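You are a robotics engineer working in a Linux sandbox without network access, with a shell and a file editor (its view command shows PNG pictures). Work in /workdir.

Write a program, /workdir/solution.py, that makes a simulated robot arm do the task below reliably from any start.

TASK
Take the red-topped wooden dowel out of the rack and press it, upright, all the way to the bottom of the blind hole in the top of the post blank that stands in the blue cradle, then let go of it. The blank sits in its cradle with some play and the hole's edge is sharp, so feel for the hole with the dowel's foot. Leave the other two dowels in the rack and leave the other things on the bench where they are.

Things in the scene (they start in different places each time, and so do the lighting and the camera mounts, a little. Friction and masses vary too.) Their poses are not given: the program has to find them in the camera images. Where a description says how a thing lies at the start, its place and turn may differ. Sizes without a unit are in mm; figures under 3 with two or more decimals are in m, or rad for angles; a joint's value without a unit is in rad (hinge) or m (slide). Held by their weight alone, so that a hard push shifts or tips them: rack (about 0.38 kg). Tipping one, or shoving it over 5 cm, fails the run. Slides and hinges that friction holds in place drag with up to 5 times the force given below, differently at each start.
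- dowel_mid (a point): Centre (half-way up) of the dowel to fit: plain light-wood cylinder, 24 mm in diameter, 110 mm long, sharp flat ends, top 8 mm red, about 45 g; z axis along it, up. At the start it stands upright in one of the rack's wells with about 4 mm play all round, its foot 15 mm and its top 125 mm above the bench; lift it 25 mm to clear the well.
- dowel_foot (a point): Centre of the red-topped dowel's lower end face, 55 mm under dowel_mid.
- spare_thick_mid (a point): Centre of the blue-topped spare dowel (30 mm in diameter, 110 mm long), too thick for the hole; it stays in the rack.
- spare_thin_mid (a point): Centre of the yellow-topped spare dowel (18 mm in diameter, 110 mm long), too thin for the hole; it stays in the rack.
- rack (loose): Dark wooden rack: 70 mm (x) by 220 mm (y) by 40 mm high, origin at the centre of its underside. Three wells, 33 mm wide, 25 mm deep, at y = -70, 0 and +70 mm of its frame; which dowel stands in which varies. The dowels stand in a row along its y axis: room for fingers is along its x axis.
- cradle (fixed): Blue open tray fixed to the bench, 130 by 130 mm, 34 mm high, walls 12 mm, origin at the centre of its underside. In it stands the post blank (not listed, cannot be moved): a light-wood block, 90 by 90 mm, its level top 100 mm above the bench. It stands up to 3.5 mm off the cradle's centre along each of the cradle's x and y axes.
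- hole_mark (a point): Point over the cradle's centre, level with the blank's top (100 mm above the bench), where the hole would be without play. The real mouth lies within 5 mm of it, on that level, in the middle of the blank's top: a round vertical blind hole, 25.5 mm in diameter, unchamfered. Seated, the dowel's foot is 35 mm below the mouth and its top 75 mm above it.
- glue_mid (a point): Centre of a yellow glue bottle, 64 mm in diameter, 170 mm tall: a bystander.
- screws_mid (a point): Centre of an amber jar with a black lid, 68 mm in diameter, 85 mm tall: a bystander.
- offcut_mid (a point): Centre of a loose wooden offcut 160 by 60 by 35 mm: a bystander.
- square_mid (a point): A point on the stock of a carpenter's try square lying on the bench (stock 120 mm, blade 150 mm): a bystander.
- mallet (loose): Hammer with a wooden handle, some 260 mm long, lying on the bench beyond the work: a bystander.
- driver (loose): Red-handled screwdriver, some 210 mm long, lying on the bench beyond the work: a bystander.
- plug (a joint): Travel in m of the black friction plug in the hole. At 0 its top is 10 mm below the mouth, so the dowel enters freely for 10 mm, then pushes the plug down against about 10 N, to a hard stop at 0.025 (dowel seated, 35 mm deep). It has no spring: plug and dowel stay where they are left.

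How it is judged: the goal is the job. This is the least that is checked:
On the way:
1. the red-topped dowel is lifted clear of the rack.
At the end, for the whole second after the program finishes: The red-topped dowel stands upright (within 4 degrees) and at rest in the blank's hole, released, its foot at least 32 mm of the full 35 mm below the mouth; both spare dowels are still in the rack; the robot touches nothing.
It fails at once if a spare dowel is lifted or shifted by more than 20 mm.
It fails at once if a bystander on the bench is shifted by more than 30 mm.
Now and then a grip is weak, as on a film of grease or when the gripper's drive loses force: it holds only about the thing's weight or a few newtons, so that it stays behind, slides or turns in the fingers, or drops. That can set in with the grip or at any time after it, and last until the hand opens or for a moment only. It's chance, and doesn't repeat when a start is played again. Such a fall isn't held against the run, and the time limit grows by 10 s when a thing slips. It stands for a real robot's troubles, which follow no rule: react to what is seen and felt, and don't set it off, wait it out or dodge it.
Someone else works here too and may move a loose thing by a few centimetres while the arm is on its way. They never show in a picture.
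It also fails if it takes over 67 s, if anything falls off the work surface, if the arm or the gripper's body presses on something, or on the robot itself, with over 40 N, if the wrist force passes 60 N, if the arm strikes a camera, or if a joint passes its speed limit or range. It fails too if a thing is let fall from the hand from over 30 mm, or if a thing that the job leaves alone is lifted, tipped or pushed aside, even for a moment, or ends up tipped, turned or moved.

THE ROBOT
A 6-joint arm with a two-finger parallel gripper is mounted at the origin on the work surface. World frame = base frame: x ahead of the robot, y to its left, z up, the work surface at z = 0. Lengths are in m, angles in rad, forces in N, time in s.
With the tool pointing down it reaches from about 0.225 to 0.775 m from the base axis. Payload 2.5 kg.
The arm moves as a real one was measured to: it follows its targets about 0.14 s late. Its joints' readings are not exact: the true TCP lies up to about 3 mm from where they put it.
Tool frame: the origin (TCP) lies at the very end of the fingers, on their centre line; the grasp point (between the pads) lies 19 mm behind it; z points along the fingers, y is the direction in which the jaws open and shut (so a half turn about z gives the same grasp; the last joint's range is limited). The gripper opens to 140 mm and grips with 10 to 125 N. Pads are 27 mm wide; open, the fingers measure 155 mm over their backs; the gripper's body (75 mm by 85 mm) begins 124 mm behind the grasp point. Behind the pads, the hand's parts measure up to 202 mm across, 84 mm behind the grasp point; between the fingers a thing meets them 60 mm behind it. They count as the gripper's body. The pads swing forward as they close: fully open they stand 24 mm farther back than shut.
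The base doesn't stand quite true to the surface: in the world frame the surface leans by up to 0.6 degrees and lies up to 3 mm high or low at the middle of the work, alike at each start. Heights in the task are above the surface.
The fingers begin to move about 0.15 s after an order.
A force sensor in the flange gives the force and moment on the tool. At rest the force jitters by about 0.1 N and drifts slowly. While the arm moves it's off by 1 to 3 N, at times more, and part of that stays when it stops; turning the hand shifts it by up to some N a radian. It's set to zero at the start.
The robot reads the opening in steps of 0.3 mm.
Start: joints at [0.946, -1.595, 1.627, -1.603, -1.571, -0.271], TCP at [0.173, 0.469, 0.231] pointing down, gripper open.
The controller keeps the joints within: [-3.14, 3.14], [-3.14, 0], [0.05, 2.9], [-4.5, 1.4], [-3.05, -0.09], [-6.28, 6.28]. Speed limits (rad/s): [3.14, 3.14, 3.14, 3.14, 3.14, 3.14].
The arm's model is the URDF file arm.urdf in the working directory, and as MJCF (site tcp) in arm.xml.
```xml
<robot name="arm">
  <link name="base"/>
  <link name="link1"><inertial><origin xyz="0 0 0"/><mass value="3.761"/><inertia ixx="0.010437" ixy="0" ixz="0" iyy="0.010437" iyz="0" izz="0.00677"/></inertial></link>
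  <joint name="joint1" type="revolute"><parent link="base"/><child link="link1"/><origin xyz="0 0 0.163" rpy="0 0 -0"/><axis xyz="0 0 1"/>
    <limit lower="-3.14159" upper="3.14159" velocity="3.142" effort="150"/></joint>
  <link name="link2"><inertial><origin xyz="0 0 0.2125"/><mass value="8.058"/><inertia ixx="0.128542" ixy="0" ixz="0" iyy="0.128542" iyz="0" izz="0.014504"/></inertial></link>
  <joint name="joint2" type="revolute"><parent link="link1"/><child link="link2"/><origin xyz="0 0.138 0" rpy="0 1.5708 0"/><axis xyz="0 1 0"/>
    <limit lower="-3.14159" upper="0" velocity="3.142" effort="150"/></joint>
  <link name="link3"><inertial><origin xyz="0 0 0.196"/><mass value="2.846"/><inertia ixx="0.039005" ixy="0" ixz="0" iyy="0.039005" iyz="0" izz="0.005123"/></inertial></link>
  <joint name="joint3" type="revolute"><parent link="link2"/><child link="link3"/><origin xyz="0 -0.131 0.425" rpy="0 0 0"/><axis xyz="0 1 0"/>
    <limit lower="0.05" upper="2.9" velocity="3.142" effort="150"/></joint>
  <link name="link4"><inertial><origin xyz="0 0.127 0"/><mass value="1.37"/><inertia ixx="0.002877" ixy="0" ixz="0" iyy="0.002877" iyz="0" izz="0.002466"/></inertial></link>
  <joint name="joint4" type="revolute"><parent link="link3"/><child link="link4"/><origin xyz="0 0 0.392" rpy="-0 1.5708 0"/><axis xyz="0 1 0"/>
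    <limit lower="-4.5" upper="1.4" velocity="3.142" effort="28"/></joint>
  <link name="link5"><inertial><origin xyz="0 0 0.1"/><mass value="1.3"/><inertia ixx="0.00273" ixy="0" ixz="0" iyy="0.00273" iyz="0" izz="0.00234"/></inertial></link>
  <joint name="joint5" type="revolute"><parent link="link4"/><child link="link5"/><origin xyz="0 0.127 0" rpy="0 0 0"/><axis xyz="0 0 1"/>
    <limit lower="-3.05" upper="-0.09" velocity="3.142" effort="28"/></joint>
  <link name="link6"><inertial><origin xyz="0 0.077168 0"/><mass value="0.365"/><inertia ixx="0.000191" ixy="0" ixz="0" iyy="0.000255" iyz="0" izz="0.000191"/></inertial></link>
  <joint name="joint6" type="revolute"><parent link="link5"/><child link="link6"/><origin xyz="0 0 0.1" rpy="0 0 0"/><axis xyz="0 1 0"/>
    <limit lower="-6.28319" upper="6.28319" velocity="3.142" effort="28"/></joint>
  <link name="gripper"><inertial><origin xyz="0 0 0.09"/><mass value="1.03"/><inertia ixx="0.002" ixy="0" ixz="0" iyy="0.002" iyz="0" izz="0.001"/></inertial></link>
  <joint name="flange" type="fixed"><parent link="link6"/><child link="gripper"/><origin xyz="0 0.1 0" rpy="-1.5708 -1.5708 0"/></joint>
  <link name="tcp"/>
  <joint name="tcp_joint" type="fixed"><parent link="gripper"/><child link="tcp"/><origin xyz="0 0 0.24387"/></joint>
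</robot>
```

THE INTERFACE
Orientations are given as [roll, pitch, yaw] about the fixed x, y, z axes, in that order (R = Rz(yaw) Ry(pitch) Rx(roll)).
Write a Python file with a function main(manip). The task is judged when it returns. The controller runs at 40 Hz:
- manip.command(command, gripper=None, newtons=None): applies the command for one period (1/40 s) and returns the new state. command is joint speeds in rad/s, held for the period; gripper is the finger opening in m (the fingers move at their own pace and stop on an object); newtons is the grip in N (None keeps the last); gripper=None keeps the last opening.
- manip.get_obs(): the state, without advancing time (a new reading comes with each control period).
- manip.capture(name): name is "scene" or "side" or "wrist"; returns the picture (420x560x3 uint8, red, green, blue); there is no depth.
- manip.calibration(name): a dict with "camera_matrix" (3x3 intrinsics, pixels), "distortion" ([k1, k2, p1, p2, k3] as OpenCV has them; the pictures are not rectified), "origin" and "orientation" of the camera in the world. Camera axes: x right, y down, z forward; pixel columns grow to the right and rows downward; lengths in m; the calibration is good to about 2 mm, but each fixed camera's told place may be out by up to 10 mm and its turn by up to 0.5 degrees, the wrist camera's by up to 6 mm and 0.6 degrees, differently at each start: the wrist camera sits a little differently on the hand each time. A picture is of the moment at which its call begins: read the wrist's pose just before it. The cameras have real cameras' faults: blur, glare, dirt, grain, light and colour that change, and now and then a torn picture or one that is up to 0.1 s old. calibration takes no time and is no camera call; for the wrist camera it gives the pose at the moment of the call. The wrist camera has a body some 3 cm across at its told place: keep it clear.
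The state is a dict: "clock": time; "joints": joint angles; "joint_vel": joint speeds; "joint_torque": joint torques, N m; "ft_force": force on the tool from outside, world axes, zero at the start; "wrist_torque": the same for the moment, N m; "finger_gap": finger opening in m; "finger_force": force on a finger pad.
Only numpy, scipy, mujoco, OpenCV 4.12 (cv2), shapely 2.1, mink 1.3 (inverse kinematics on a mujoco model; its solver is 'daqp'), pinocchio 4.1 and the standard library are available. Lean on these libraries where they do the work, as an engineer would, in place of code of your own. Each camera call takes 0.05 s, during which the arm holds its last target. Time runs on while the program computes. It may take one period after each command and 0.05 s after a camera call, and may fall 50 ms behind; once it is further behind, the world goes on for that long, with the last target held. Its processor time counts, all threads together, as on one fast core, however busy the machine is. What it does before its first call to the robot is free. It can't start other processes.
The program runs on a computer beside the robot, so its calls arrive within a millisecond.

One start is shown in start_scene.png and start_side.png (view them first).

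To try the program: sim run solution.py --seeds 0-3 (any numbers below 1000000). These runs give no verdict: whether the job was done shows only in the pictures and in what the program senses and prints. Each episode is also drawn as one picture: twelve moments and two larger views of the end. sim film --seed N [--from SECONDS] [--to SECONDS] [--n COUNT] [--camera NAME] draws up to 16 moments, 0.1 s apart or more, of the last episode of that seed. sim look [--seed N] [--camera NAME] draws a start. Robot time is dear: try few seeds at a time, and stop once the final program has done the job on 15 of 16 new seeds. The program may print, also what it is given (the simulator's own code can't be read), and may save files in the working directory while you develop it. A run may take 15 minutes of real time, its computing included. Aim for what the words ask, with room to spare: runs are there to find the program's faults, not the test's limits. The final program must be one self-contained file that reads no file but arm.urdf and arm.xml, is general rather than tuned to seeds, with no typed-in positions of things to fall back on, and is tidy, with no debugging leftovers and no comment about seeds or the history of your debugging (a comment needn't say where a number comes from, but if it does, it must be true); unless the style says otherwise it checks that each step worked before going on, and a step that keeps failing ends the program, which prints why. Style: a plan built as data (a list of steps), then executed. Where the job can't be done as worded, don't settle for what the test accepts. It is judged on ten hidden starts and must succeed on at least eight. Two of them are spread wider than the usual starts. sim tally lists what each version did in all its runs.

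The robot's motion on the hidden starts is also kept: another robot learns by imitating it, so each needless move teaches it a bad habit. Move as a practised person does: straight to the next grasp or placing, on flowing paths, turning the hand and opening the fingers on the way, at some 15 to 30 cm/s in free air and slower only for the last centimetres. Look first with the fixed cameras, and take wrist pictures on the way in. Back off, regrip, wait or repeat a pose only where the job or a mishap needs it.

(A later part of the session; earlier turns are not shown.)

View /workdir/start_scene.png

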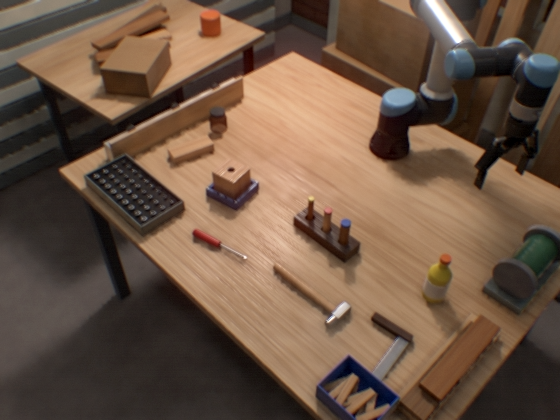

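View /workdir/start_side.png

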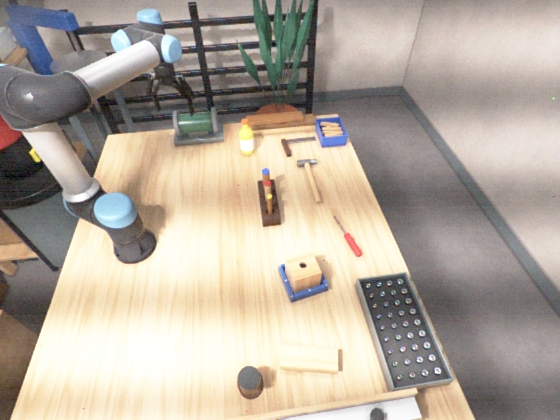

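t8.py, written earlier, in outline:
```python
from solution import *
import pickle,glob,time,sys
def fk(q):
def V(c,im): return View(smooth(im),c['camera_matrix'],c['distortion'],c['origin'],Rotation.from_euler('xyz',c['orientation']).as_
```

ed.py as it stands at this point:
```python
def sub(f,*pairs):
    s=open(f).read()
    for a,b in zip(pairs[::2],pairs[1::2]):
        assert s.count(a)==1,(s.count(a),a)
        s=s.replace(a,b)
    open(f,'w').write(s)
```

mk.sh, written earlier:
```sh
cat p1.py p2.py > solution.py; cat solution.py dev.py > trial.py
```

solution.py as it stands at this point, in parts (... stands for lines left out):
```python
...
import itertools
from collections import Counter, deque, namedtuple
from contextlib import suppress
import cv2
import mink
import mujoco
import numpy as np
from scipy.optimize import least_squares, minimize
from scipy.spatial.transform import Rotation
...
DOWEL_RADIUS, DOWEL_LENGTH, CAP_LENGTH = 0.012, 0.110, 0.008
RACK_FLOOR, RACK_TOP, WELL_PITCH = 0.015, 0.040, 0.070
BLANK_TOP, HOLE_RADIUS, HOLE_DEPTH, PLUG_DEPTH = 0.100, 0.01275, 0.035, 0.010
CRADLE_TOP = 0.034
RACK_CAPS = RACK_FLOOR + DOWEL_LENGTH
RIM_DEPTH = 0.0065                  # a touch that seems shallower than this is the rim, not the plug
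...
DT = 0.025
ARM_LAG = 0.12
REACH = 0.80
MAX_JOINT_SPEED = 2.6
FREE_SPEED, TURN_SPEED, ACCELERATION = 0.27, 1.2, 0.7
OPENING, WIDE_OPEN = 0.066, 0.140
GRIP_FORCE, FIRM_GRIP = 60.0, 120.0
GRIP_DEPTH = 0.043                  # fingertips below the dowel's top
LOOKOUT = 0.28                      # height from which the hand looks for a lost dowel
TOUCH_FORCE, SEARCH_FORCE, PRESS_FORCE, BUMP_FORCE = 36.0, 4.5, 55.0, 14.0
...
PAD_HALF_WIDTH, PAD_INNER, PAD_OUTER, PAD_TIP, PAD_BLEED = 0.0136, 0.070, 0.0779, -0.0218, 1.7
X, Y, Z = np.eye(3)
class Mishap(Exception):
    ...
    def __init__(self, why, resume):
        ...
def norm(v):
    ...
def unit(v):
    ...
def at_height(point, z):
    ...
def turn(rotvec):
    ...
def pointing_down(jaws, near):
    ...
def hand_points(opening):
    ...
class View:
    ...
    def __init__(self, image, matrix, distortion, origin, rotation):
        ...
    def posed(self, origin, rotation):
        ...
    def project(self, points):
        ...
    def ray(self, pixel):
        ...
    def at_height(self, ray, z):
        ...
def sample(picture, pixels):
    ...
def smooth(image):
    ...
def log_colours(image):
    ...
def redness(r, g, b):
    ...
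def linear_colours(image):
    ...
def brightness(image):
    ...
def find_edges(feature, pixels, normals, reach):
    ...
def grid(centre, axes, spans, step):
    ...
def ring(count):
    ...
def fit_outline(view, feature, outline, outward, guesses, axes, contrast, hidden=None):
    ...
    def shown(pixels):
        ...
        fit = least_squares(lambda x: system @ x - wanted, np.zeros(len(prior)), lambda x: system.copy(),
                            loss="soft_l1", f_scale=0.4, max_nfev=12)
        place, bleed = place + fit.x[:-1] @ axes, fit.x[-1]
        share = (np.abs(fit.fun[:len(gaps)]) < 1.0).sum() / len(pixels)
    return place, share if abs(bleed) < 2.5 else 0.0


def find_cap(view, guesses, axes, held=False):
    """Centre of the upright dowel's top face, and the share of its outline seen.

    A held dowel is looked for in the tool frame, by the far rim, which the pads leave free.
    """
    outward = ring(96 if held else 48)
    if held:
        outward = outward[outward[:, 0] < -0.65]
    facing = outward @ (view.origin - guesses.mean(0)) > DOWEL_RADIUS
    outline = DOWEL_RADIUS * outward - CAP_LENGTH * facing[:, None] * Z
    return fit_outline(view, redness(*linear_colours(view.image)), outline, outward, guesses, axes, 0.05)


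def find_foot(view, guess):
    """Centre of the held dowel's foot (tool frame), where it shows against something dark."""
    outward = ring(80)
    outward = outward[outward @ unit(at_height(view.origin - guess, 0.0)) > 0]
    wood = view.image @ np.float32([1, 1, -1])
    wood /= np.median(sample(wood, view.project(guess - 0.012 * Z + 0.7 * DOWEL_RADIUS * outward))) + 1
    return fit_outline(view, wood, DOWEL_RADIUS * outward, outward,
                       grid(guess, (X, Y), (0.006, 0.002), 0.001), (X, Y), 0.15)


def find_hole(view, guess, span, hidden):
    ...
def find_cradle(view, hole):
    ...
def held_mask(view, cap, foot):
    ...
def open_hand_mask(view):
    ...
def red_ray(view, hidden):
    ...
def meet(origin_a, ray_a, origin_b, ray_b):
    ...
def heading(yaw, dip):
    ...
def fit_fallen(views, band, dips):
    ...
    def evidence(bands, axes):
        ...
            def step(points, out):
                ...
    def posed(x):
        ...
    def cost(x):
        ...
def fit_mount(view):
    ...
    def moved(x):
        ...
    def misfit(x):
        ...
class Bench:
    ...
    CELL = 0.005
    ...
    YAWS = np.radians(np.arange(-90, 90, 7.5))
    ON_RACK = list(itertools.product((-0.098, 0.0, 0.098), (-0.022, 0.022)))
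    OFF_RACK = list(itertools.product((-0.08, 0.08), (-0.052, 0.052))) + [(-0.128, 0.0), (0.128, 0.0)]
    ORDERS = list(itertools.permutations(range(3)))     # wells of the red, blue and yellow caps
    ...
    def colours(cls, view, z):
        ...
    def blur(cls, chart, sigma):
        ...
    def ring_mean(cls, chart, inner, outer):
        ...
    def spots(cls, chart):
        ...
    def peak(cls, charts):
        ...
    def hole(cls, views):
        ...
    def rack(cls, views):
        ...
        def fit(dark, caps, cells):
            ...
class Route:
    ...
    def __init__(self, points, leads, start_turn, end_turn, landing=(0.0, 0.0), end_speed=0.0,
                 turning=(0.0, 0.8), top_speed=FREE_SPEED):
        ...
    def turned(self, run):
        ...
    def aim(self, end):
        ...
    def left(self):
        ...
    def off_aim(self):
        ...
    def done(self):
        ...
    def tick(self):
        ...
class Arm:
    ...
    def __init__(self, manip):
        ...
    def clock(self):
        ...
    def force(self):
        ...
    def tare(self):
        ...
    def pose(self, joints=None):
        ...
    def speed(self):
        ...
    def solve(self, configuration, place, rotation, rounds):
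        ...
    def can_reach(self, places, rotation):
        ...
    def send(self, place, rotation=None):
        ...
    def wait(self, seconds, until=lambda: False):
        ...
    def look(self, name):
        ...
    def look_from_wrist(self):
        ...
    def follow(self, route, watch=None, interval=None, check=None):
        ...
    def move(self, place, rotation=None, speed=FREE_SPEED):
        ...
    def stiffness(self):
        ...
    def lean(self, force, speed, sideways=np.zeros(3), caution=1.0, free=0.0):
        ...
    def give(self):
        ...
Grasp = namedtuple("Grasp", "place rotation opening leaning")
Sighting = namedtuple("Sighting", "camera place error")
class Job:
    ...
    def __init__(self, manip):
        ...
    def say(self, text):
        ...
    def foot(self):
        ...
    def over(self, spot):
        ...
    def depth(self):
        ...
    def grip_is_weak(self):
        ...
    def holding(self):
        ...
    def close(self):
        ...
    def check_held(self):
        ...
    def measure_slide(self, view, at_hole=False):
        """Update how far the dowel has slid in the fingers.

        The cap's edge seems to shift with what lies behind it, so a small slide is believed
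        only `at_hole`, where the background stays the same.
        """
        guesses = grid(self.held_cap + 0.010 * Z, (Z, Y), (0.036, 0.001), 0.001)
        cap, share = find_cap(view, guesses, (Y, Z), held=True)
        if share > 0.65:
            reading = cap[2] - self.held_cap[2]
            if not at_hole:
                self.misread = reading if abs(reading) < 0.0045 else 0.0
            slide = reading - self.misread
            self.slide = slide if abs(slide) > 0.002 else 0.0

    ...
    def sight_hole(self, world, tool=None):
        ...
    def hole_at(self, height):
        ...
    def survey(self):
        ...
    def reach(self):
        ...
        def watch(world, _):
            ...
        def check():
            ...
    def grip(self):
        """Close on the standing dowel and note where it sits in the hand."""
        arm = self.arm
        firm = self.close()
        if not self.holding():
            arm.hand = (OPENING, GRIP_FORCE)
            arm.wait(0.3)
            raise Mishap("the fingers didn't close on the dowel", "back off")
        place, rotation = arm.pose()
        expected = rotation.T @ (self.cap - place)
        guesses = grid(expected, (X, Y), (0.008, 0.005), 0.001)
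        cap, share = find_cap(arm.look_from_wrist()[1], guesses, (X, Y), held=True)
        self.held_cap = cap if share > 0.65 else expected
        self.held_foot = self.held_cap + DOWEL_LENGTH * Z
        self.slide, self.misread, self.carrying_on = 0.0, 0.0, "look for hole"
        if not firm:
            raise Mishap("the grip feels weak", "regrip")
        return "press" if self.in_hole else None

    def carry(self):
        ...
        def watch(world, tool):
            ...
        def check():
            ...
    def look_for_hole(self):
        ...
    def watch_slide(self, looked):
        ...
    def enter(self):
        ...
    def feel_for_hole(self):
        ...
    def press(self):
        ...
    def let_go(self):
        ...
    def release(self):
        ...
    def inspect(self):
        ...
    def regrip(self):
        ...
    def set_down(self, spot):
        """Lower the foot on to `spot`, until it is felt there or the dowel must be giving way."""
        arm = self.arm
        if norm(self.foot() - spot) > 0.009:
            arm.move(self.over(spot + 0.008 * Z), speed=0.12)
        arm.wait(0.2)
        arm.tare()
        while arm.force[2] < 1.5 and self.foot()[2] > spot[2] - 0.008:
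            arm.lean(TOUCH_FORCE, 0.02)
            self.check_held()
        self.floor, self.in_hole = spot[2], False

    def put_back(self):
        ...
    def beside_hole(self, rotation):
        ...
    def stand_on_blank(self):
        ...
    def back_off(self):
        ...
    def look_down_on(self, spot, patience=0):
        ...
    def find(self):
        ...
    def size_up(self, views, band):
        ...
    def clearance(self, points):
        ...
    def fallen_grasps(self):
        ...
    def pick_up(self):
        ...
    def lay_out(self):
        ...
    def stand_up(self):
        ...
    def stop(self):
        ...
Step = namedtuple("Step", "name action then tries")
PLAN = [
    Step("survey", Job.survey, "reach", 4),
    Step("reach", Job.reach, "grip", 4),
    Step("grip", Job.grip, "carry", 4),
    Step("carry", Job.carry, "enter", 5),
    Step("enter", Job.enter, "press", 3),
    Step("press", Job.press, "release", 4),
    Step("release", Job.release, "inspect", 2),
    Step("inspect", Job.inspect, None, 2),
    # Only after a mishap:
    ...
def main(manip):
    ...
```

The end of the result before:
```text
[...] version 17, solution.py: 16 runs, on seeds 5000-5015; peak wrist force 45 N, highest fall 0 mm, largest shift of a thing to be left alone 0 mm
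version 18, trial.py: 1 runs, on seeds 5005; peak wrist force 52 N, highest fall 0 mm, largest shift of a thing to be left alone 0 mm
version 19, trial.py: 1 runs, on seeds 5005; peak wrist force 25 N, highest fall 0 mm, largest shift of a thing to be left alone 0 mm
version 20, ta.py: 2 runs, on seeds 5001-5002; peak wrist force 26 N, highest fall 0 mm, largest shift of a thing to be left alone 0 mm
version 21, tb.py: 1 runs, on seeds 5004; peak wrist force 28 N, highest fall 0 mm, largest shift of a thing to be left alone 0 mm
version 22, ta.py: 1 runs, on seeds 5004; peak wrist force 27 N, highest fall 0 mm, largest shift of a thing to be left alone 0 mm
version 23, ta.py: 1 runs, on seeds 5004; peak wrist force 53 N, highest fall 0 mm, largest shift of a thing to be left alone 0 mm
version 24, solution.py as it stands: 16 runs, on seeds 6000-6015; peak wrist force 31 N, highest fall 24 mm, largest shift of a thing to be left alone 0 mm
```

```bash
cd /workdir && sim run trial.py --seeds 6003; cat show.py
```

```text
seed 6003: ran (22.07 s, 0.05 s of it while the program computed)
  peaks (forces smoothed over 0.04 s; joint_speed as a share of its limit): {'wrist_N': 30.28, 'joint_speed': 0.34}
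  printed:
      0.0 s  survey
      0.0 s  reach
        [561.4  357.61 125.  ] [ 527.57 -257.57  100.  ] [  86.77   15.86 -221.94]
      2.8 s  grip
        [557.95 364.82 125.  ]
      3.1 s  carry
      3.5 s  carry: the grip is giving way
      3.5 s  put back
      4.3 s  regrip
      5.7 s  grip
        [552.97 361.72 125.  ]
      6.0 s  carry
      6.4 s  carry: the grip is giving way
      6.4 s  put back
      7.7 s  regrip
      8.9 s  grip
        [556.48 363.62 125.  ]
      9.2 s  carry
     13.3 s  enter
       aim foot [ 0.01 -0.15 67.18] cap [  0.01  -0.15 -42.82] hole [ 523.36 -252.35  100.  ] [((0.1, -0.0), 0.4), ((-0.1, 0.2), 0.4), ((0.0, -0.5), 0.6)]
     14.0 s  landed on the rim, feeling for the hole
     18.1 s  press
       foot-aim (tool) [-0.79 -0.51  2.86]
     19.5 s  seated: the plug went down 25.8 mm against 15 N
     19.5 s  release
       foot-aim (tool) [ 0.38 -0.11 28.42] [-5.47  6.71 31.28]
     20.7 s  inspect
     20.7 s  done
    d/r22185223.pkl
seed 6003 drawn, picture: /workdir/pics/film_96_6003.png
1 run
import pickle,sys,cv2,numpy as np,mujoco
np.set_printoptions(precision=1,suppress=True,linewidth=200)
log,pics=pickle.load(open(sys.argv[1],'rb')); t0,t1=float(sys.argv[2]),float(sys.argv[3]); st=int(sys.argv[4]) if len(sys.argv)>4 else 0
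m=mujoco.MjModel.from_xml_path('arm.xml');d=mujoco.MjData(m)
def fk(q):
    d.qpos[:]=q;mujoco.mj_kinematics(m,d);return d.site_xpos[0].copy()
if st:
  for tag,o,c,g,b,sl in [l for l in log if t0<=l[1]['clock']<=t1][::st]:
    p=fk(o['joints']); v=np.linalg.norm(fk(o['joints']+o['joint_vel']*.01)-p)/.01
    print('%.2f %-8s'%(o['clock'],tag),p*1e3,(g-p)*1e3,'v%.0f'%(v*1e3),o['ft_force']-b,'%.1f %.0f sl%.1f'%(o['finger_gap']*1e3,o['finger_force'],sl*1e3))
T=[]
for i,(tag,n,o,c,im) in enumerate(pics):
    if not t0<=o['clock']<=t1: continue
    im=im[...,::-1].copy(); cv2.putText(im,f'{i} {tag} {o["clock"]:.2f}',(5,20),0,.7,(0,255,0),2); T.append(cv2.resize(im,None,fx=.6,fy=.6,interpolation=cv2.INTER_AREA))
if len(T)>30: T=[T[int(i)] for i in np.linspace(0,len(T)-1,30)]
while len(T)%5: T.append(T[0]*0)
if T: cv2.imwrite('m1.png',np.vstack([np.hstack(T[i:i+5]) for i in range(0,len(T),5)]))
```

```bash
cd /workdir && cat > t12.py <<'E'
from t8 import *
log,pics=pickle.load(open(sys.argv[1],'rb'))
p,R=fk(pics[0][2]['joints']); v=V(*pics[0][3:]); mt=fit_mount(v.posed(R.T@(v.origin-p),R.T@v.rotation)); cap=None;T=[]
for tag,n,o,c,im in pics:
    if n!='wrist' or o['finger_gap']>.03:continue
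    h=V(c,im).posed(mt.origin,mt.rotation)
    if tag=='grip': q,s=find_cap(h,grid(-.043*Z,(X,Y),(.008,.005),.001),(X,Y),True); cap=q
    else: q,s=find_cap(h,grid(cap+.01*Z,(Z,Y),(.036,.001),.001),(Y,Z),True)
    sl=[l[5] for l in log if l[1]['clock']>o['clock']][0]
    print('%.2f'%o['clock'],tag,q*1e3,'%.2f'%s,'slide %.1f'%(sl*1e3),o['finger_force'].__round__())
    a=im[...,::-1].copy(); b=cv2.cvtColor((redness(*linear_colours(h.image))*420).astype('u1'),cv2.COLOR_GRAY2BGR)
    a,b=[cv2.resize(k[190:330,200:300],None,fx=2,fy=2) for k in(a,b)]
    out=ring(96);out=out[out[:,0]<-.65]
    for u in h.project(q+.012*out)[::3]: cv2.circle(b,tuple(((u-[200,190])*2+.5).round().astype(int)),1,(0,255,0),-1)
    cv2.putText(a,'%.1f'%o['clock'],(3,15),0,.5,(0,255,0),1)
    T.append(np.vstack([a,b]))
T=T[:20]
while len(T)%10:T.append(T[0]*0)
cv2.imwrite('m1.png',np.vstack([np.hstack(T[i:i+10]) for i in range(0,len(T),10)]))
E
python t12.py d/r22185223.pkl
```

View /workdir/m1.png

```text
3.15 grip [  1.  -5. -43.] 0.00 slide 0.0 58
3.48 carry [ 1.  -5.8  3.5] 0.74 slide 49.6 58
3.75 put back [ 1.  -6.7  4. ] 0.67 slide 50.5 58
6.00 grip [  2.   0. -43.] 0.00 slide 0.0 58
6.35 carry [ 2.  -4.3  2.6] 0.74 slide 52.0 58
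6.62 put back [ 2.  -4.3  3.3] 0.70 slide 50.2 58
9.25 grip [ -3.2   1.8 -43. ] 0.30 slide 0.0 58
9.57 carry [ -3.2   1.1 -42.8] 0.48 slide 0.0 58
9.75 carry [ -3.2   1.1 -42.2] 0.48 slide 0.0 58
9.93 carry [ -3.2  -0.5 -41.5] 0.89 slide 0.0 58
10.28 carry [ -3.2   0.1 -41.7] 1.00 slide -4.7 58
10.62 carry [ -3.2   0.1 -41.8] 1.00 slide -4.7 58
10.95 carry [ -3.2   0.1 -41.9] 1.00 slide -4.9 58
11.28 carry [-3.2  2.1 -3. ] 0.44 slide -4.9 58
11.62 carry [ -3.2  -0.  -42.6] 1.00 slide -6.0 58
11.95 carry [ -3.2   0.1 -42. ] 1.00 slide -4.9 58
12.12 carry [ -3.2   0.3 -42. ] 0.93 slide -4.8 58
12.30 carry [ -3.2   0.1 -41.8] 1.00 slide -4.7 58
12.47 carry [ -3.2   0.1 -41.9] 1.00 slide -5.1 58
12.65 carry [ -3.2   0.1 -41.8] 1.00 slide -4.7 58
12.82 carry [ -3.2   0.  -41.8] 1.00 slide -4.8 58
13.00 carry [ -3.2  -0.  -41.8] 1.00 slide -4.8 58
13.68 enter [ -3.2   0.1 -41.8] 1.00 slide -5.1 58
14.72 landed o [ -3.2   0.1 -41.6] 1.00 slide -4.6 59
15.43 landed o [ -3.2   0.2 -41.7] 1.00 slide -4.6 59
16.15 landed o [ -3.2   0.1 -41.7] 1.00 slide -4.8 59
16.85 landed o [ -3.2   0.1 -41.8] 1.00 slide -4.7 59
17.57 landed o [ -3.2   0.2 -41.8] 1.00 slide -4.8 59
18.12 landed o [ -3.2   0.  -41.8] 1.00 slide -4.8 59
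18.30 press [ -3.2   0.1 -41.8] 1.00 slide -5.0 117
18.68 press [ -3.2   0.1 -41.5] 1.00 slide -4.5 117
19.05 press [ -3.2   0.1 -41.6] 1.00 slide -4.8 117
19.43 press [ -3.2   0.  -41.4] 0.96 slide -4.4 117
19.52 press [ -3.2   0.1 -41.5] 1.00 slide -4.7 119
```

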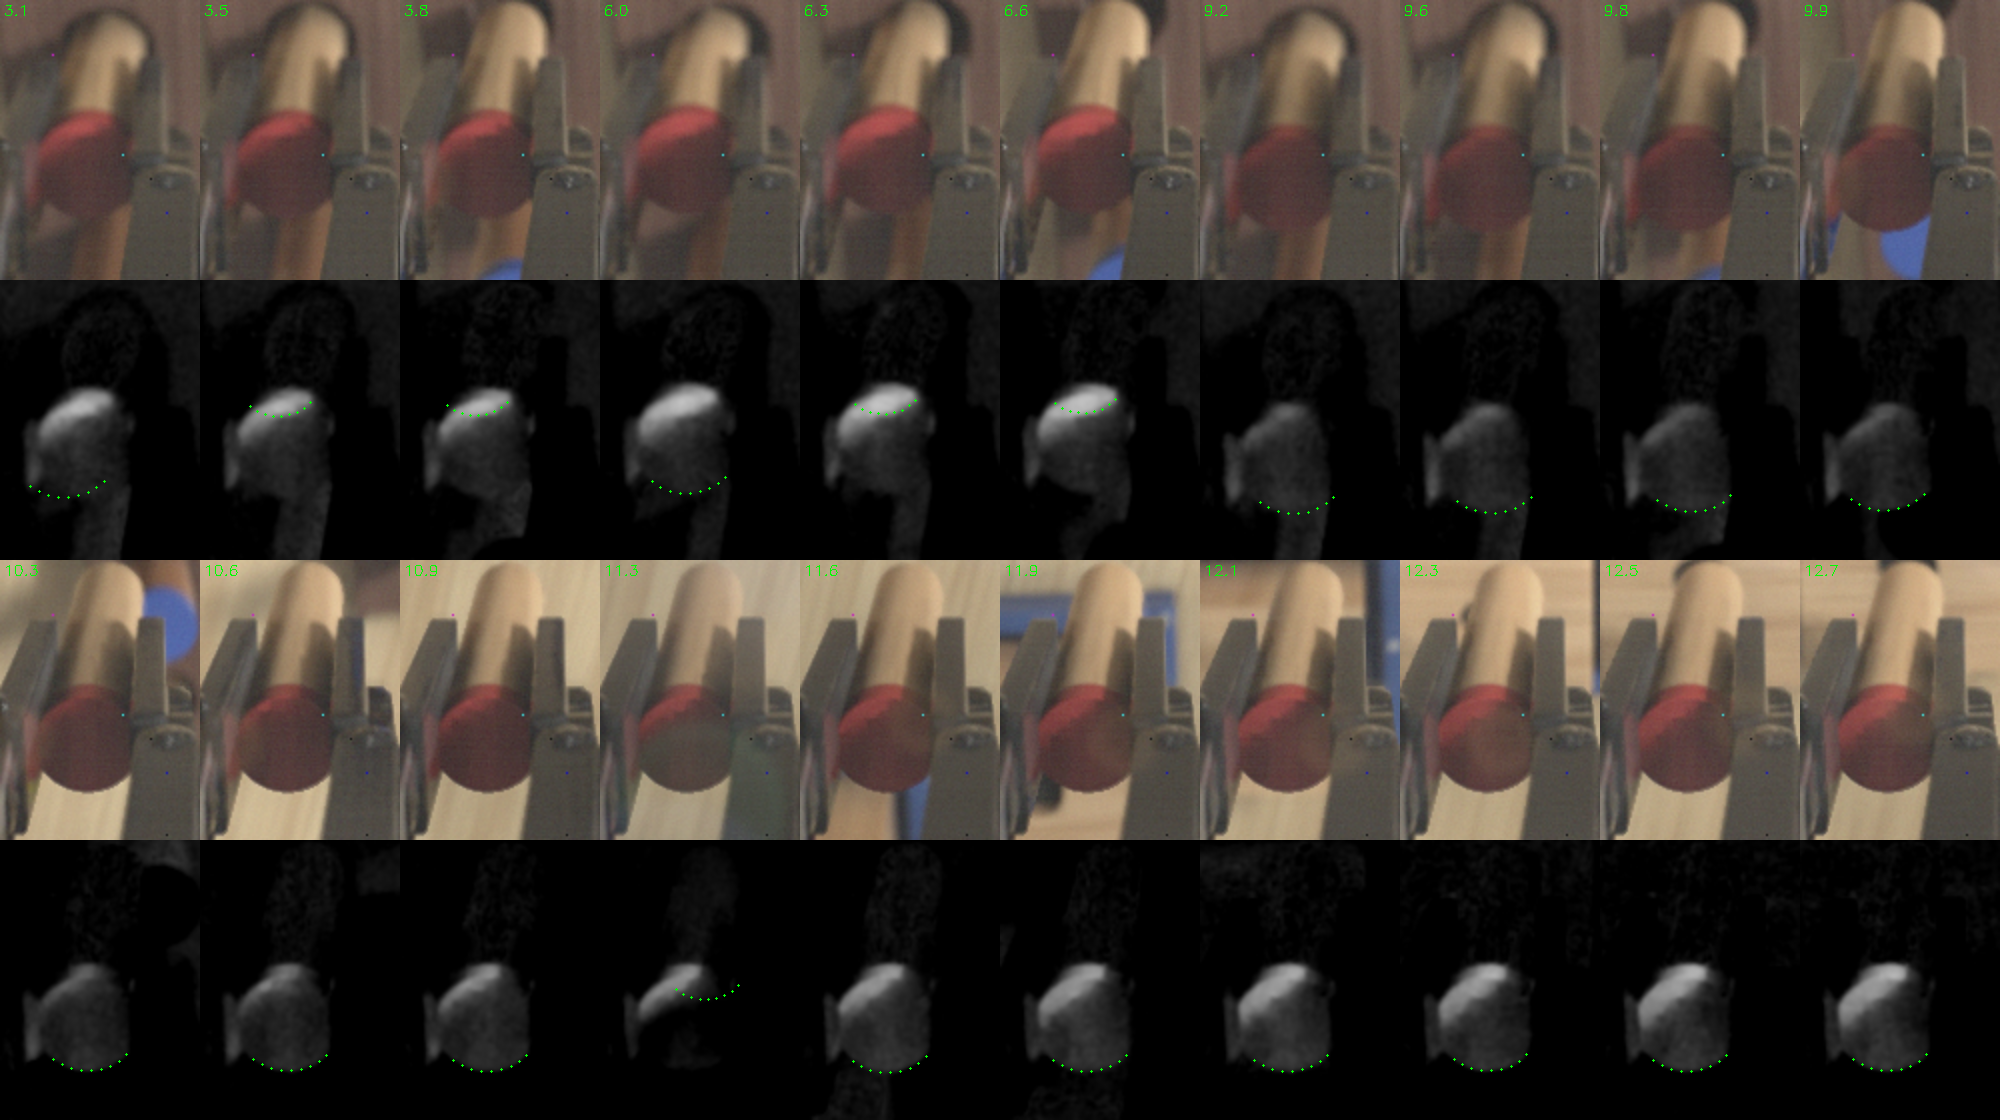

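```bash
cd /workdir && cat > t13.py <<'E'
from t8 import *
import os
H=[]
for f in sorted(glob.glob('d/r*.pkl'),key=os.path.getmtime):
    log,pics=pickle.load(open(f,'rb'))
    p,R=fk(pics[0][2]['joints']); v=V(*pics[0][3:]); mt=fit_mount(v.posed(R.T@(v.origin-p),R.T@v.rotation))
    if mt is None: continue
    for tag,n,o,c,im in pics:
        if n!='wrist':continue
        if tag=='grip': H.append((f[3:-4],[]))
        if tag in('grip','carry','enter','press','landed o','put back') and H and o['finger_gap']<.026:
            H[-1][1].append((tag,o['finger_force'],c,im,mt.origin,mt.rotation))
pickle.dump(H,open('held.pk','wb'))
E
python t13.py; cat > t14.py <<'E'
from t8 import *
H=pickle.load(open('held.pk','rb'))
H=[(n,[(t,V(c,im).posed(o,r)) for t,ff,c,im,o,r in L]) for n,L in H if len(L)>6 and min(l[1] for l in L)>40]
def mk(sel,feat,con):
    def f(view,guesses,axes):
        outward=ring(96); outward=outward[sel(outward[:,0])]
        facing = outward @ (view.origin - guesses.mean(0)) > DOWEL_RADIUS
        outline = DOWEL_RADIUS * outward - CAP_LENGTH * facing[:, None] * np.array([0,0,-1.])
        return fit_outline(view, feat(view.image), outline, outward, guesses, axes, con)
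    return f
lin=lambda im:redness(*linear_colours(im)); lg=lambda im:redness(*log_colours(im))
def rel(im):
    r,g,b=linear_colours(im); return np.clip((r-g-np.maximum(g-b,0))/(r+.05),0,.6)
far=lambda x:x<-.65; near=lambda x:x>.7; both=lambda x:(x<-.65)|(x>.7)
if __name__=='__main__':
 for name,f in dict(far_lin=mk(far,lin,.05),far_log=mk(far,lg,.1),near_lin=mk(near,lin,.05),near_log=mk(near,lg,.1),both_lin=mk(both,lin,.05),both_log=mk(both,lg,.1),both_rel=mk(both,rel,.08),near_rel=mk(near,rel,.08)).items():
    E=[];gf=0;miss=0;N=0;bad=[];X0=[]
    for n,L in H:
        cap,s=f(L[0][1],grid(-.043*Z,(X,Y),(.008,.005),.001),(X,Y))
        if s<=.65: gf+=1; bad.append(n+'g%.2f'%s); continue
        X0.append(cap)
        e=[]
        for t,v in L[1:]:
            q,s=f(v,grid(cap+.01*Z,(Z,Y),(.036,.001),.001),(Y,Z)); N+=1
            if s>.65: e.append((q[2]-cap[2])*1e3)
            else: miss+=1
        E+=e
        if e and np.abs(e).max()>2.5: bad.append(n+':%.1f'%e[np.abs(e).argmax()])
    E=np.abs(E);print(name,len(H),'gripfail',gf,'miss',miss,N,'p50 %.2f p90 %.2f p97 %.2f'%tuple(np.percentile(E,[50,90,97])),'x0 %.2f'%(np.mean(X0,0)[0]*1e3),bad)
E
python t14.py
```

```text
far_lin 54 gripfail 1 miss 2 975 p50 0.55 p90 1.64 p97 2.71 x0 0.39 ['21881085:3.0', '21886684:2.8', '22051115:3.3', '22062428:2.9', '22066248:2.9', '22115647:3.2', '22134638:3.1', '22185223g0.30']
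far_log 54 gripfail 1 miss 1 975 p50 0.89 p90 3.38 p97 4.58 x0 0.20 ['21881085:4.8', '21886684:3.6', '21887836:3.3', '21903996:3.9', '21905001:2.8', '21907397:4.3', '21949004:3.6', '22051115:4.0', '22052780:2.9', '22062369:5.0', '22062437:2.7', '22066248:4.3', '22085203:3.0', '22115647:6.3', '22134638:4.9', '22185223g0.37']
near_lin 54 gripfail 4 miss 46 925 p50 0.66 p90 3.42 p97 8.46 x0 0.22 ['21881085:4.9', '21881496:4.6', '21886684:-8.8', '21903778:3.0', '21903996:3.5', '21905001g0.00', '21908258:3.7', '21949004:-9.5', '21968790:10.1', '21969497:3.8', '22004214:3.4', '22007781:-2.9', '22046941:-2.5', '22049638g0.00', '22050162g0.56', '22051604:-6.3', '22062428:5.1', '22062437:3.8', '22077147:4.7', '22085203:3.5', '22086154:3.1', '22086154:-7.9', '22089140:3.1', '22115647:-10.0', '22134638:-10.0', '22185223g0.48']
near_log 54 gripfail 1 miss 50 975 p50 0.55 p90 1.99 p97 8.08 x0 0.38 ['21858466:2.8', '21881085:2.7', '21886684:-8.6', '21905001:-7.7', '21907397:-10.0', '21968790:-7.3', '21974490:-9.8', '22007781:-3.2', '22049638:-4.1', '22051604:-7.2', '22062428:-8.3', '22084471:-8.7', '22085203:-8.7', '22086154:-9.9', '22115647:-8.7', '22134638:-8.4', '22141385:3.0', '22185223g0.60']
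both_lin 54 gripfail 1 miss 6 975 p50 0.29 p90 0.88 p97 1.99 x0 0.44 ['21968790:2.7', '22085203:-2.8', '22115647:-3.2', '22134638:-3.2', '22185223g0.44']
both_log 54 gripfail 1 miss 1 975 p50 0.46 p90 1.45 p97 1.91 x0 0.45 ['22084471:-2.5', '22185223g0.48']
both_rel 54 gripfail 1 miss 0 975 p50 0.41 p90 1.48 p97 1.88 x0 0.45 ['22046986:-2.8', '22185223g0.50']
near_rel 54 gripfail 3 miss 16 942 p50 0.49 p90 1.48 p97 1.93 x0 0.35 ['21881085:3.1', '21886684:2.6', '21903996:-2.6', '21907397:3.7', '21968790:2.6', '21974490g0.00', '22046986g0.64', '22049638:-2.7', '22062428:-7.2', '22084471:-8.9', '22115647:-8.6', '22134638:2.7', '22185223g0.64']
```

```bash
cd /workdir && cat > t15.py <<'E'
from t14 import *
H=pickle.load(open('held.pk','rb'))
for n,L in H:
  if n in('22185223','22115647','22134638','21968790','22085203','21888810','21977799','21953589','21907397','21905001') or min(l[1] for l in L)<40 and len(L)>1:
    for nm,f in (('far',mk(far,lin,.05)),('both',mk(both,lin,.05))):
        W=[(t,V(c,im).posed(o,r)) for t,ff,c,im,o,r in L]
        cap,s=f(W[0][1],grid(-.043*Z,(X,Y),(.008,.005),.001),(X,Y)); o=[]
        for t,v in W[1:]:
            q,s2=f(v,grid(cap+.01*Z,(Z,Y),(.036,.001),.001),(Y,Z)); o.append('%s%.1f'%(t[0],(q[2]-cap[2])*1e3)+('' if s2>.65 else '(%.1f)'%s2))
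        print(n,nm,cap[:2]*1e3,'%.2f'%s,*o[:22])
E
python t15.py
```

```text
21888810 far [0.1 0.5] 1.00 c0.4 c0.9 c1.2 c1.4 c1.5 c1.6 c1.6 c1.5 c1.7 c1.7 c1.8 e1.8 e1.9 e1.9 e1.7 p6.6 p6.6 p7.0 p6.6 p6.8 p7.2
21888810 both [0.5 0.3] 0.96 c0.1 c0.2 c0.6 c-2.1 c-1.7 c-0.2 c-0.4 c0.4 c-0.2 c0.1 c0.4 e0.7 e0.5 e0.7 e0.6 p5.4 p5.1 p5.1 p5.0 p4.7 p5.3
21905001 far [0.7 0.6] 1.00
21905001 both [0.8 0.7] 0.98
21905001 far [-0.6  0.5] 1.00
21905001 both [-0.5  0.5] 0.98
21905001 far [-0.4  0.4] 1.00 c0.7 c0.4 c1.1 c1.4 c1.1 c0.8 c0.9 c0.8 c0.9 c0.6 c0.8 c0.3
21905001 both [-0.2  0.5] 0.92 c0.2 c-0.6 c-2.4 c-1.9 c0.3 c0.0 c-0.7 c-0.6 c-0.8 c0.3 c-1.0(0.5) c-0.1
21907397 far [1.1 0.2] 1.00 c0.1
21907397 both [1.2 0.5] 0.81 c-2.1
21907397 far [1.1 0.7] 1.00 c0.3 c0.6 c2.2 c1.0 c0.7 c0.9
21907397 both [1.1 0.8] 0.87 c-1.2 c-2.2 c-1.4 c-1.8 c-1.9 c-1.9
21953589 far [-1.8 -0. ] 1.00 c0.3 c-0.2 c-0.0 c-0.2 c-0.1
21953589 both [-1.7  0.1] 0.88 c0.1 c0.0 c0.1 c-0.2 c-0.2
21968790 far [0.9 0.3] 1.00 c-0.0 c0.1
21968790 both [0.4 0.8] 0.90 c0.1 c-0.7(0.6)
21968790 far [0.9 0.6] 1.00 c-0.2 c0.3 c0.2 c0.3 c0.1 c-0.2 c-0.1 c0.2 c0.3 c0.1 c0.2 c0.2 c0.2 e0.2 e0.2 e0.3 p0.3 p0.4 p0.4 p0.5 p0.4
21968790 both [-0.2  0.1] 0.81 c0.0 c1.5 c-0.6 c-0.5 c-0.8 c-0.9 c1.5 c1.8 c1.7 c-0.0 c1.6 c1.7 c1.5 e2.1 e2.2 e2.4 p2.5 p2.6 p2.6 p2.7 p2.5
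21969365 far [1.3 0.1] 1.00 c-0.2 c0.2 c0.5 c0.5 c0.4 c0.5 c0.4 c0.3 c4.0
21969365 both [0.9 0.4] 0.73 c-1.2 c-2.1 c-1.8 c-1.9 c-2.0 c-1.8 c-1.8 c-1.9 c1.9
21977799 far [-4.6 -4.5] 0.00 p24.9
21977799 both [0.3 0.2] 0.94 p14.5
21977799 far [-5.  -4.6] 0.00 c-3.8(0.0) c10.5 c10.4
21977799 both [0.3 0.2] 0.85 c0.0 c0.2 c0.3
22002545 far [1.7 0. ] 1.00 p-0.0
22002545 both [1.6 0. ] 1.00 p-0.1
22007781 far [ 4.3 -0.1] 0.93 c0.0 c-0.0 c-0.2 c-0.4
22007781 both [4.1 0.2] 0.88 c0.1 c0.0 c0.0 c-0.2
22023531 far [0.1 0.6] 0.96 c-0.2 c-0.1 c0.6 c0.3 c-0.2 c-0.2 c0.3 c0.5 c0.6 c0.4 c0.8 c0.7 c0.3 c0.2 c0.5 c0.4 c-0.1 c0.4 c0.5 c0.7 c0.5 c0.2
22023531 both [0.  0.6] 0.96 c0.1 c0.1 c0.6 c0.6 c0.5 c0.6 c0.6 c0.6 c0.6 c0.5 c0.6 c0.7 c0.7 c0.7 c0.8 c0.8 c0.8 c0.8 c0.8 c0.8 c0.8 c0.8
22031662 far [-0.1  0.1] 1.00 c0.7 c0.8 c1.6 c1.0 c1.0 c0.9 c1.1 c1.1 c1.2 c1.2 c1.2 c1.3 c1.3 e1.2 l1.1 l1.1 l1.1 l1.1 l0.9 l1.0 l1.0 l1.0
22031662 both [0.4 0.1] 1.00 c0.2 c0.2 c0.7 c0.4 c0.5 c0.5 c0.6 c0.6 c0.7 c0.6 c0.7 c0.7 c0.7 e0.4 l0.5 l0.4 l0.6 l0.6 l0.3 l0.4 l0.5 l0.6
22085203 far [-0.6  0.2] 1.00 c1.0 c0.9 c2.1 c0.4 c1.0 c1.4 c1.6 c1.3
22085203 both [0.1 0.2] 0.98 c0.1 c0.1 c0.6 c0.1 c0.3 c0.4 c0.5 c0.6
22085203 far [0.3 0.2] 1.00 c0.1 c-0.0 c-0.2 c-0.2 c-0.1 c-0.1 c0.0 c0.1 e0.1 l0.1 l0.1 l0.1 p0.4 p0.4 p0.5 p0.5
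22085203 both [0.2 0.4] 0.88 c-2.0 c-2.6 c-2.8 c-2.1 c-2.7 c-2.6 c-2.5 c-1.1 e-1.1 l-0.8 l-0.9 l-0.9 p0.1 p0.2 p0.2 p0.2
22086154 far [4.9 0.1] 1.00 p-0.2
22086154 both [5.1 0.2] 0.98 p-0.5
22115647 far [-1.1  0.5] 1.00 c-0.3 c1.4 c2.3 c1.4 c-3.0(0.0) c2.0 c2.2 c2.4 c2.3 c2.5 c2.5 c2.6 c2.6 c2.7 e2.8 e2.9 p3.0 p2.9 p2.8 p3.0 p3.1 p3.2
22115647 both [-0.2  0.5] 1.00 c0.0 c0.3 c0.6 c-2.6 c-3.2 c-2.2 c-2.1 c-2.1 c-2.2 c-2.0 c-2.0 c-2.1 c-2.1 c-2.0 e-0.4 e-0.7(0.6) p-1.5 p-0.0 p-0.1 p0.2 p0.1 p0.2
22134638 far [-1.1  0.5] 1.00 c0.1 c1.6 c2.3 c1.5 c-3.2(0.0) c2.2 c2.3 c2.4 c2.3 c2.6 c2.6 c2.7 c2.7 c2.7 e2.9 e2.9 e2.9 p3.1 p3.0 p2.9 p2.8
22134638 both [-0.2  0.5] 1.00 c0.2 c0.4 c0.8 c-2.4 c-3.2 c-1.9 c-2.0 c-1.9 c-2.0 c-1.9 c-1.9 c-2.0 c-1.9 c-1.9 e0.1 e-0.9(0.6) e-0.7(0.6) p0.2 p0.2 p0.3 p0.2
22141385 far [ 0.4 -0.3] 1.00 p-0.4
22141385 both [0.1 0. ] 1.00 p-0.4
22144896 far [ 0.3 -0. ] 1.00 c-0.1 c0.3 c0.3 c0.1 c-0.2 c-1.3 c0.2 c0.1 c0.1 c0.0 c0.1 c0.1 c0.2 e-0.1 e-0.1 e-0.4 p-2.9
22144896 both [0.3 0.1] 1.00 c0.1 c0.1 c0.0 c-0.1 c-0.2 c-0.5 c-0.3 c-0.2 c-0.1 c-0.2 c-0.1 c-0.1 c-0.0 e-0.3 e-0.2 e-0.5 p-3.0
22185223 far [ 1. -5.] 0.00 c46.5 p47.0
22185223 both [0.2 1.1] 0.40 c-0.2(0.5) p-0.6(0.3)
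22185223 far [2. 0.] 0.00 c45.6 p46.3
22185223 both [1.6 1.3] 0.48 c-0.1(0.4) p-0.5(0.5)
22185223 far [-3.2  1.8] 0.30 c0.2(0.5) c0.8(0.5) c1.5 c1.3 c1.2 c1.1 c40.0(0.4) c0.4 c1.0 c1.0 c1.2 c1.1 c1.2 c1.2 c1.2 e1.2 l1.4 l1.3 l1.3 l1.2 l1.2 l1.2
22185223 both [-3.3  1.5] 0.44 c-0.2(0.6) c-0.2(0.5) c1.0 c0.8 c0.8 c0.8 c0.5(0.3) c0.6 c0.6 c0.5 c0.8 c0.8 c0.8 c0.9 c1.0 e1.0 l0.9 l0.9 l0.9 l1.0 l0.9 l0.9
```

```bash
cd /workdir && cp solution.py prev24.py && python - <<'E'
from ed import sub
s=open('p1.py').read()
a=s.index('def find_cap('); b=s.index('def find_foot(')
s=s[:a]+'''def fit_cap(view, paint, outward, guesses, axes):
    """Fit the part of an upright cap's outline that lies along `outward`; its side shows towards the camera."""
    to_camera = view.origin - guesses.mean(0)
    side_shows = outward @ to_camera > DOWEL_RADIUS
    outline = DOWEL_RADIUS * outward - np.sign(to_camera[2]) * CAP_LENGTH * side_shows[:, None] * Z
    return fit_outline(view, paint, outline, outward, guesses, axes, 0.05)


def find_cap(view, guesses, axes):
    """Centre of the upright dowel's top face, and the share of its outline seen."""
    return fit_cap(view, redness(*linear_colours(view.image)), ring(48), guesses, axes)


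def find_held_cap(view, guesses, axes, refine=False):
    """The same in the tool frame, by the near and far edges, which the pads leave free.

    It takes both to tell the cap from a shadow on it; `refine` then goes by the steadier far rim.
    """
    paint, outward = redness(*linear_colours(view.image)), ring(96)
    cap, share = fit_cap(view, paint, outward[abs(outward[:, 0]) > 0.68], guesses, axes)
    if refine and share > 0.65:
        return fit_cap(view, paint, outward[outward[:, 0] < -0.68], cap[None], axes)
    return cap, share


'''+s[b:]
open('p1.py','w').write(s)
sub('p2.py','find_cap(view, guesses, (Y, Z), held=True)','find_held_cap(view, guesses, (Y, Z), refine=True)',
'find_cap(arm.look_from_wrist()[1], guesses, (X, Y), held=True)','find_held_cap(arm.look_from_wrist()[1], guesses, (X, Y))',
'self.held_cap = cap if share > 0.65 else expected','self.held_cap = cap if share > 0.35 else expected',
'''        if norm(self.foot() - spot) > 0.009:
''','''        if norm((self.foot() - spot)[:2]) > 0.009 or self.foot()[2] > spot[2] + 0.009:
''',
'''        while arm.force[2] < 1.5 and self.foot()[2] > spot[2] - 0.008:
''','''        while arm.force[2] < 1.5 and self.foot()[2] + max(self.slide, 0.0) > spot[2] - 0.008:
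''')
E
sh mk.sh; cat > t16.py <<'E'
from t8 import *
H=pickle.load(open('held.pk','rb')); E=[];D=[];tm=[];N=miss=0
for n,L in H:
    W=[(t,V(c,im).posed(o,r)) for t,ff,c,im,o,r in L]
    if not W or W[0][0]!='grip': continue
    cap,s=find_held_cap(W[0][1],grid(-.043*Z,(X,Y),(.008,.005),.001),(X,Y)); o=[];base=0;e=[];dd=[]
    for t,v in W[1:]:
        t0=time.process_time(); q,s2=find_held_cap(v,grid(cap+.01*Z,(Z,Y),(.036,.001),.001),(Y,Z),True); tm.append(time.process_time()-t0)
        r=(q[2]-cap[2])*1e3; N+=1
        o.append('%s%.1f'%(t[0],r) if s2>.65 else '?')
        if s2<=.65: miss+=1; continue
        if t in('carry','put back'): base=r; e.append(r)
        else: dd.append(r-base)
    E+=e;D+=dd
    if s<.65 or (e and np.abs(e).max()>2.5) or (dd and np.abs(dd).max()>1.2) or o.count('?')>2: print(n,'%.2f'%s,min(l[1] for l in L).__round__(),*o[:30])
print(N,miss,np.percentile(np.abs(E),[50,90,97,99]),np.percentile(np.abs(D),[50,90,97,99]),np.mean(tm)*1e3,np.max(tm)*1e3)
E
python t16.py
```

```text
21888810 0.96 24 c-0.4 c0.0 c0.4 c0.5 c0.7 c0.7 c0.7 c0.6 c0.8 c0.8 c0.9 e0.9 e1.0 e1.0 e0.8 p5.9 p5.8 p6.0 p5.9 p5.8 p5.9
21969365 0.90 3 c1.9 c2.3 c2.6 c2.6 c2.4 c2.5 c2.5 c2.4 c6.3
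21977799 1.00 2 p14.7
22023531 0.96 3 c-0.2 c-0.2 c0.7 c0.5 c-0.0 c0.2 c0.5 c0.6 c0.6 c0.6 c0.8 c0.8 c0.6 c0.5 c0.7 c0.6 c0.2 c0.7 c0.7 c0.8 c0.7 c0.5 c0.7 c0.7 c0.6 c0.7 c0.6 e0.5 e0.6 e0.6
22031662 1.00 3 c-0.2 c-0.1 c0.8 c0.2 c0.1 c0.1 c0.2 c0.3 c0.4 c0.4 c0.4 c0.4 c0.5 e0.4 l0.3 l0.3 l0.3 l0.3 l0.2 l0.2 l0.2 l0.2 l-0.9 p-2.4 p-5.1
22038917 1.00 58 p10.0
22046986 0.94 58 c2.5 c2.3 c2.2 c2.1 c2.5 c2.5 c2.7 c2.7 c2.9 c2.8 c2.5 c2.5 e3.3 e2.9 e2.5 p2.8 p2.8 p3.1 p2.7
22049638 0.88 58 p14.3
22115647 1.00 58 c-1.1 c-0.3 c0.4 c-0.4 c-3.2 c0.3 c0.4 c0.6 c0.5 c0.7 c0.7 c0.8 c0.8 c0.8 e1.0 ? ? p1.0 p1.0 p1.2 p1.2 p1.3 p1.2 p0.9
22134638 1.00 58 c-0.9 c-0.1 c0.5 c-0.2 c-3.6 c0.5 c0.6 c0.6 c0.6 c0.8 c0.8 c0.9 c0.9 c0.9 e1.1 ? ? p1.4 p1.3 p1.1 p1.0
22139246 1.00 58 c2.4 c2.5 c2.9 c2.7 c2.7 c2.5 c2.8 c2.7 c2.8 c2.6 c2.6 c2.5 e2.5 e2.4 l2.3 l2.4 l2.6 l2.4 l2.6 p2.7 p2.7 p2.6 p2.7
22144896 1.00 3 c0.2 c0.4 c0.3 c0.0 c-0.2 c-1.1 c0.1 c-0.0 c0.0 c-0.1 c-0.0 c0.0 c0.1 e-0.2 e-0.2 e-0.4 p-2.9
22185223 0.42 58 ? ?
22185223 0.52 58 ? ?
22185223 0.50 58 ? ? c1.8 c1.5 c1.5 c1.4 ? c0.9 c1.4 c1.4 c1.6 c1.4 c1.5 c1.5 c1.6 e1.5 l1.7 l1.6 l1.6 l1.5 l1.5 l1.6 p1.6 p1.9 p1.8 p1.9 p1.9
1179 18 [0.3 1.4 2.5 2.9] [0.2 0.5 1.  5. ] 11.315594743002514 19.181352000000373
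```

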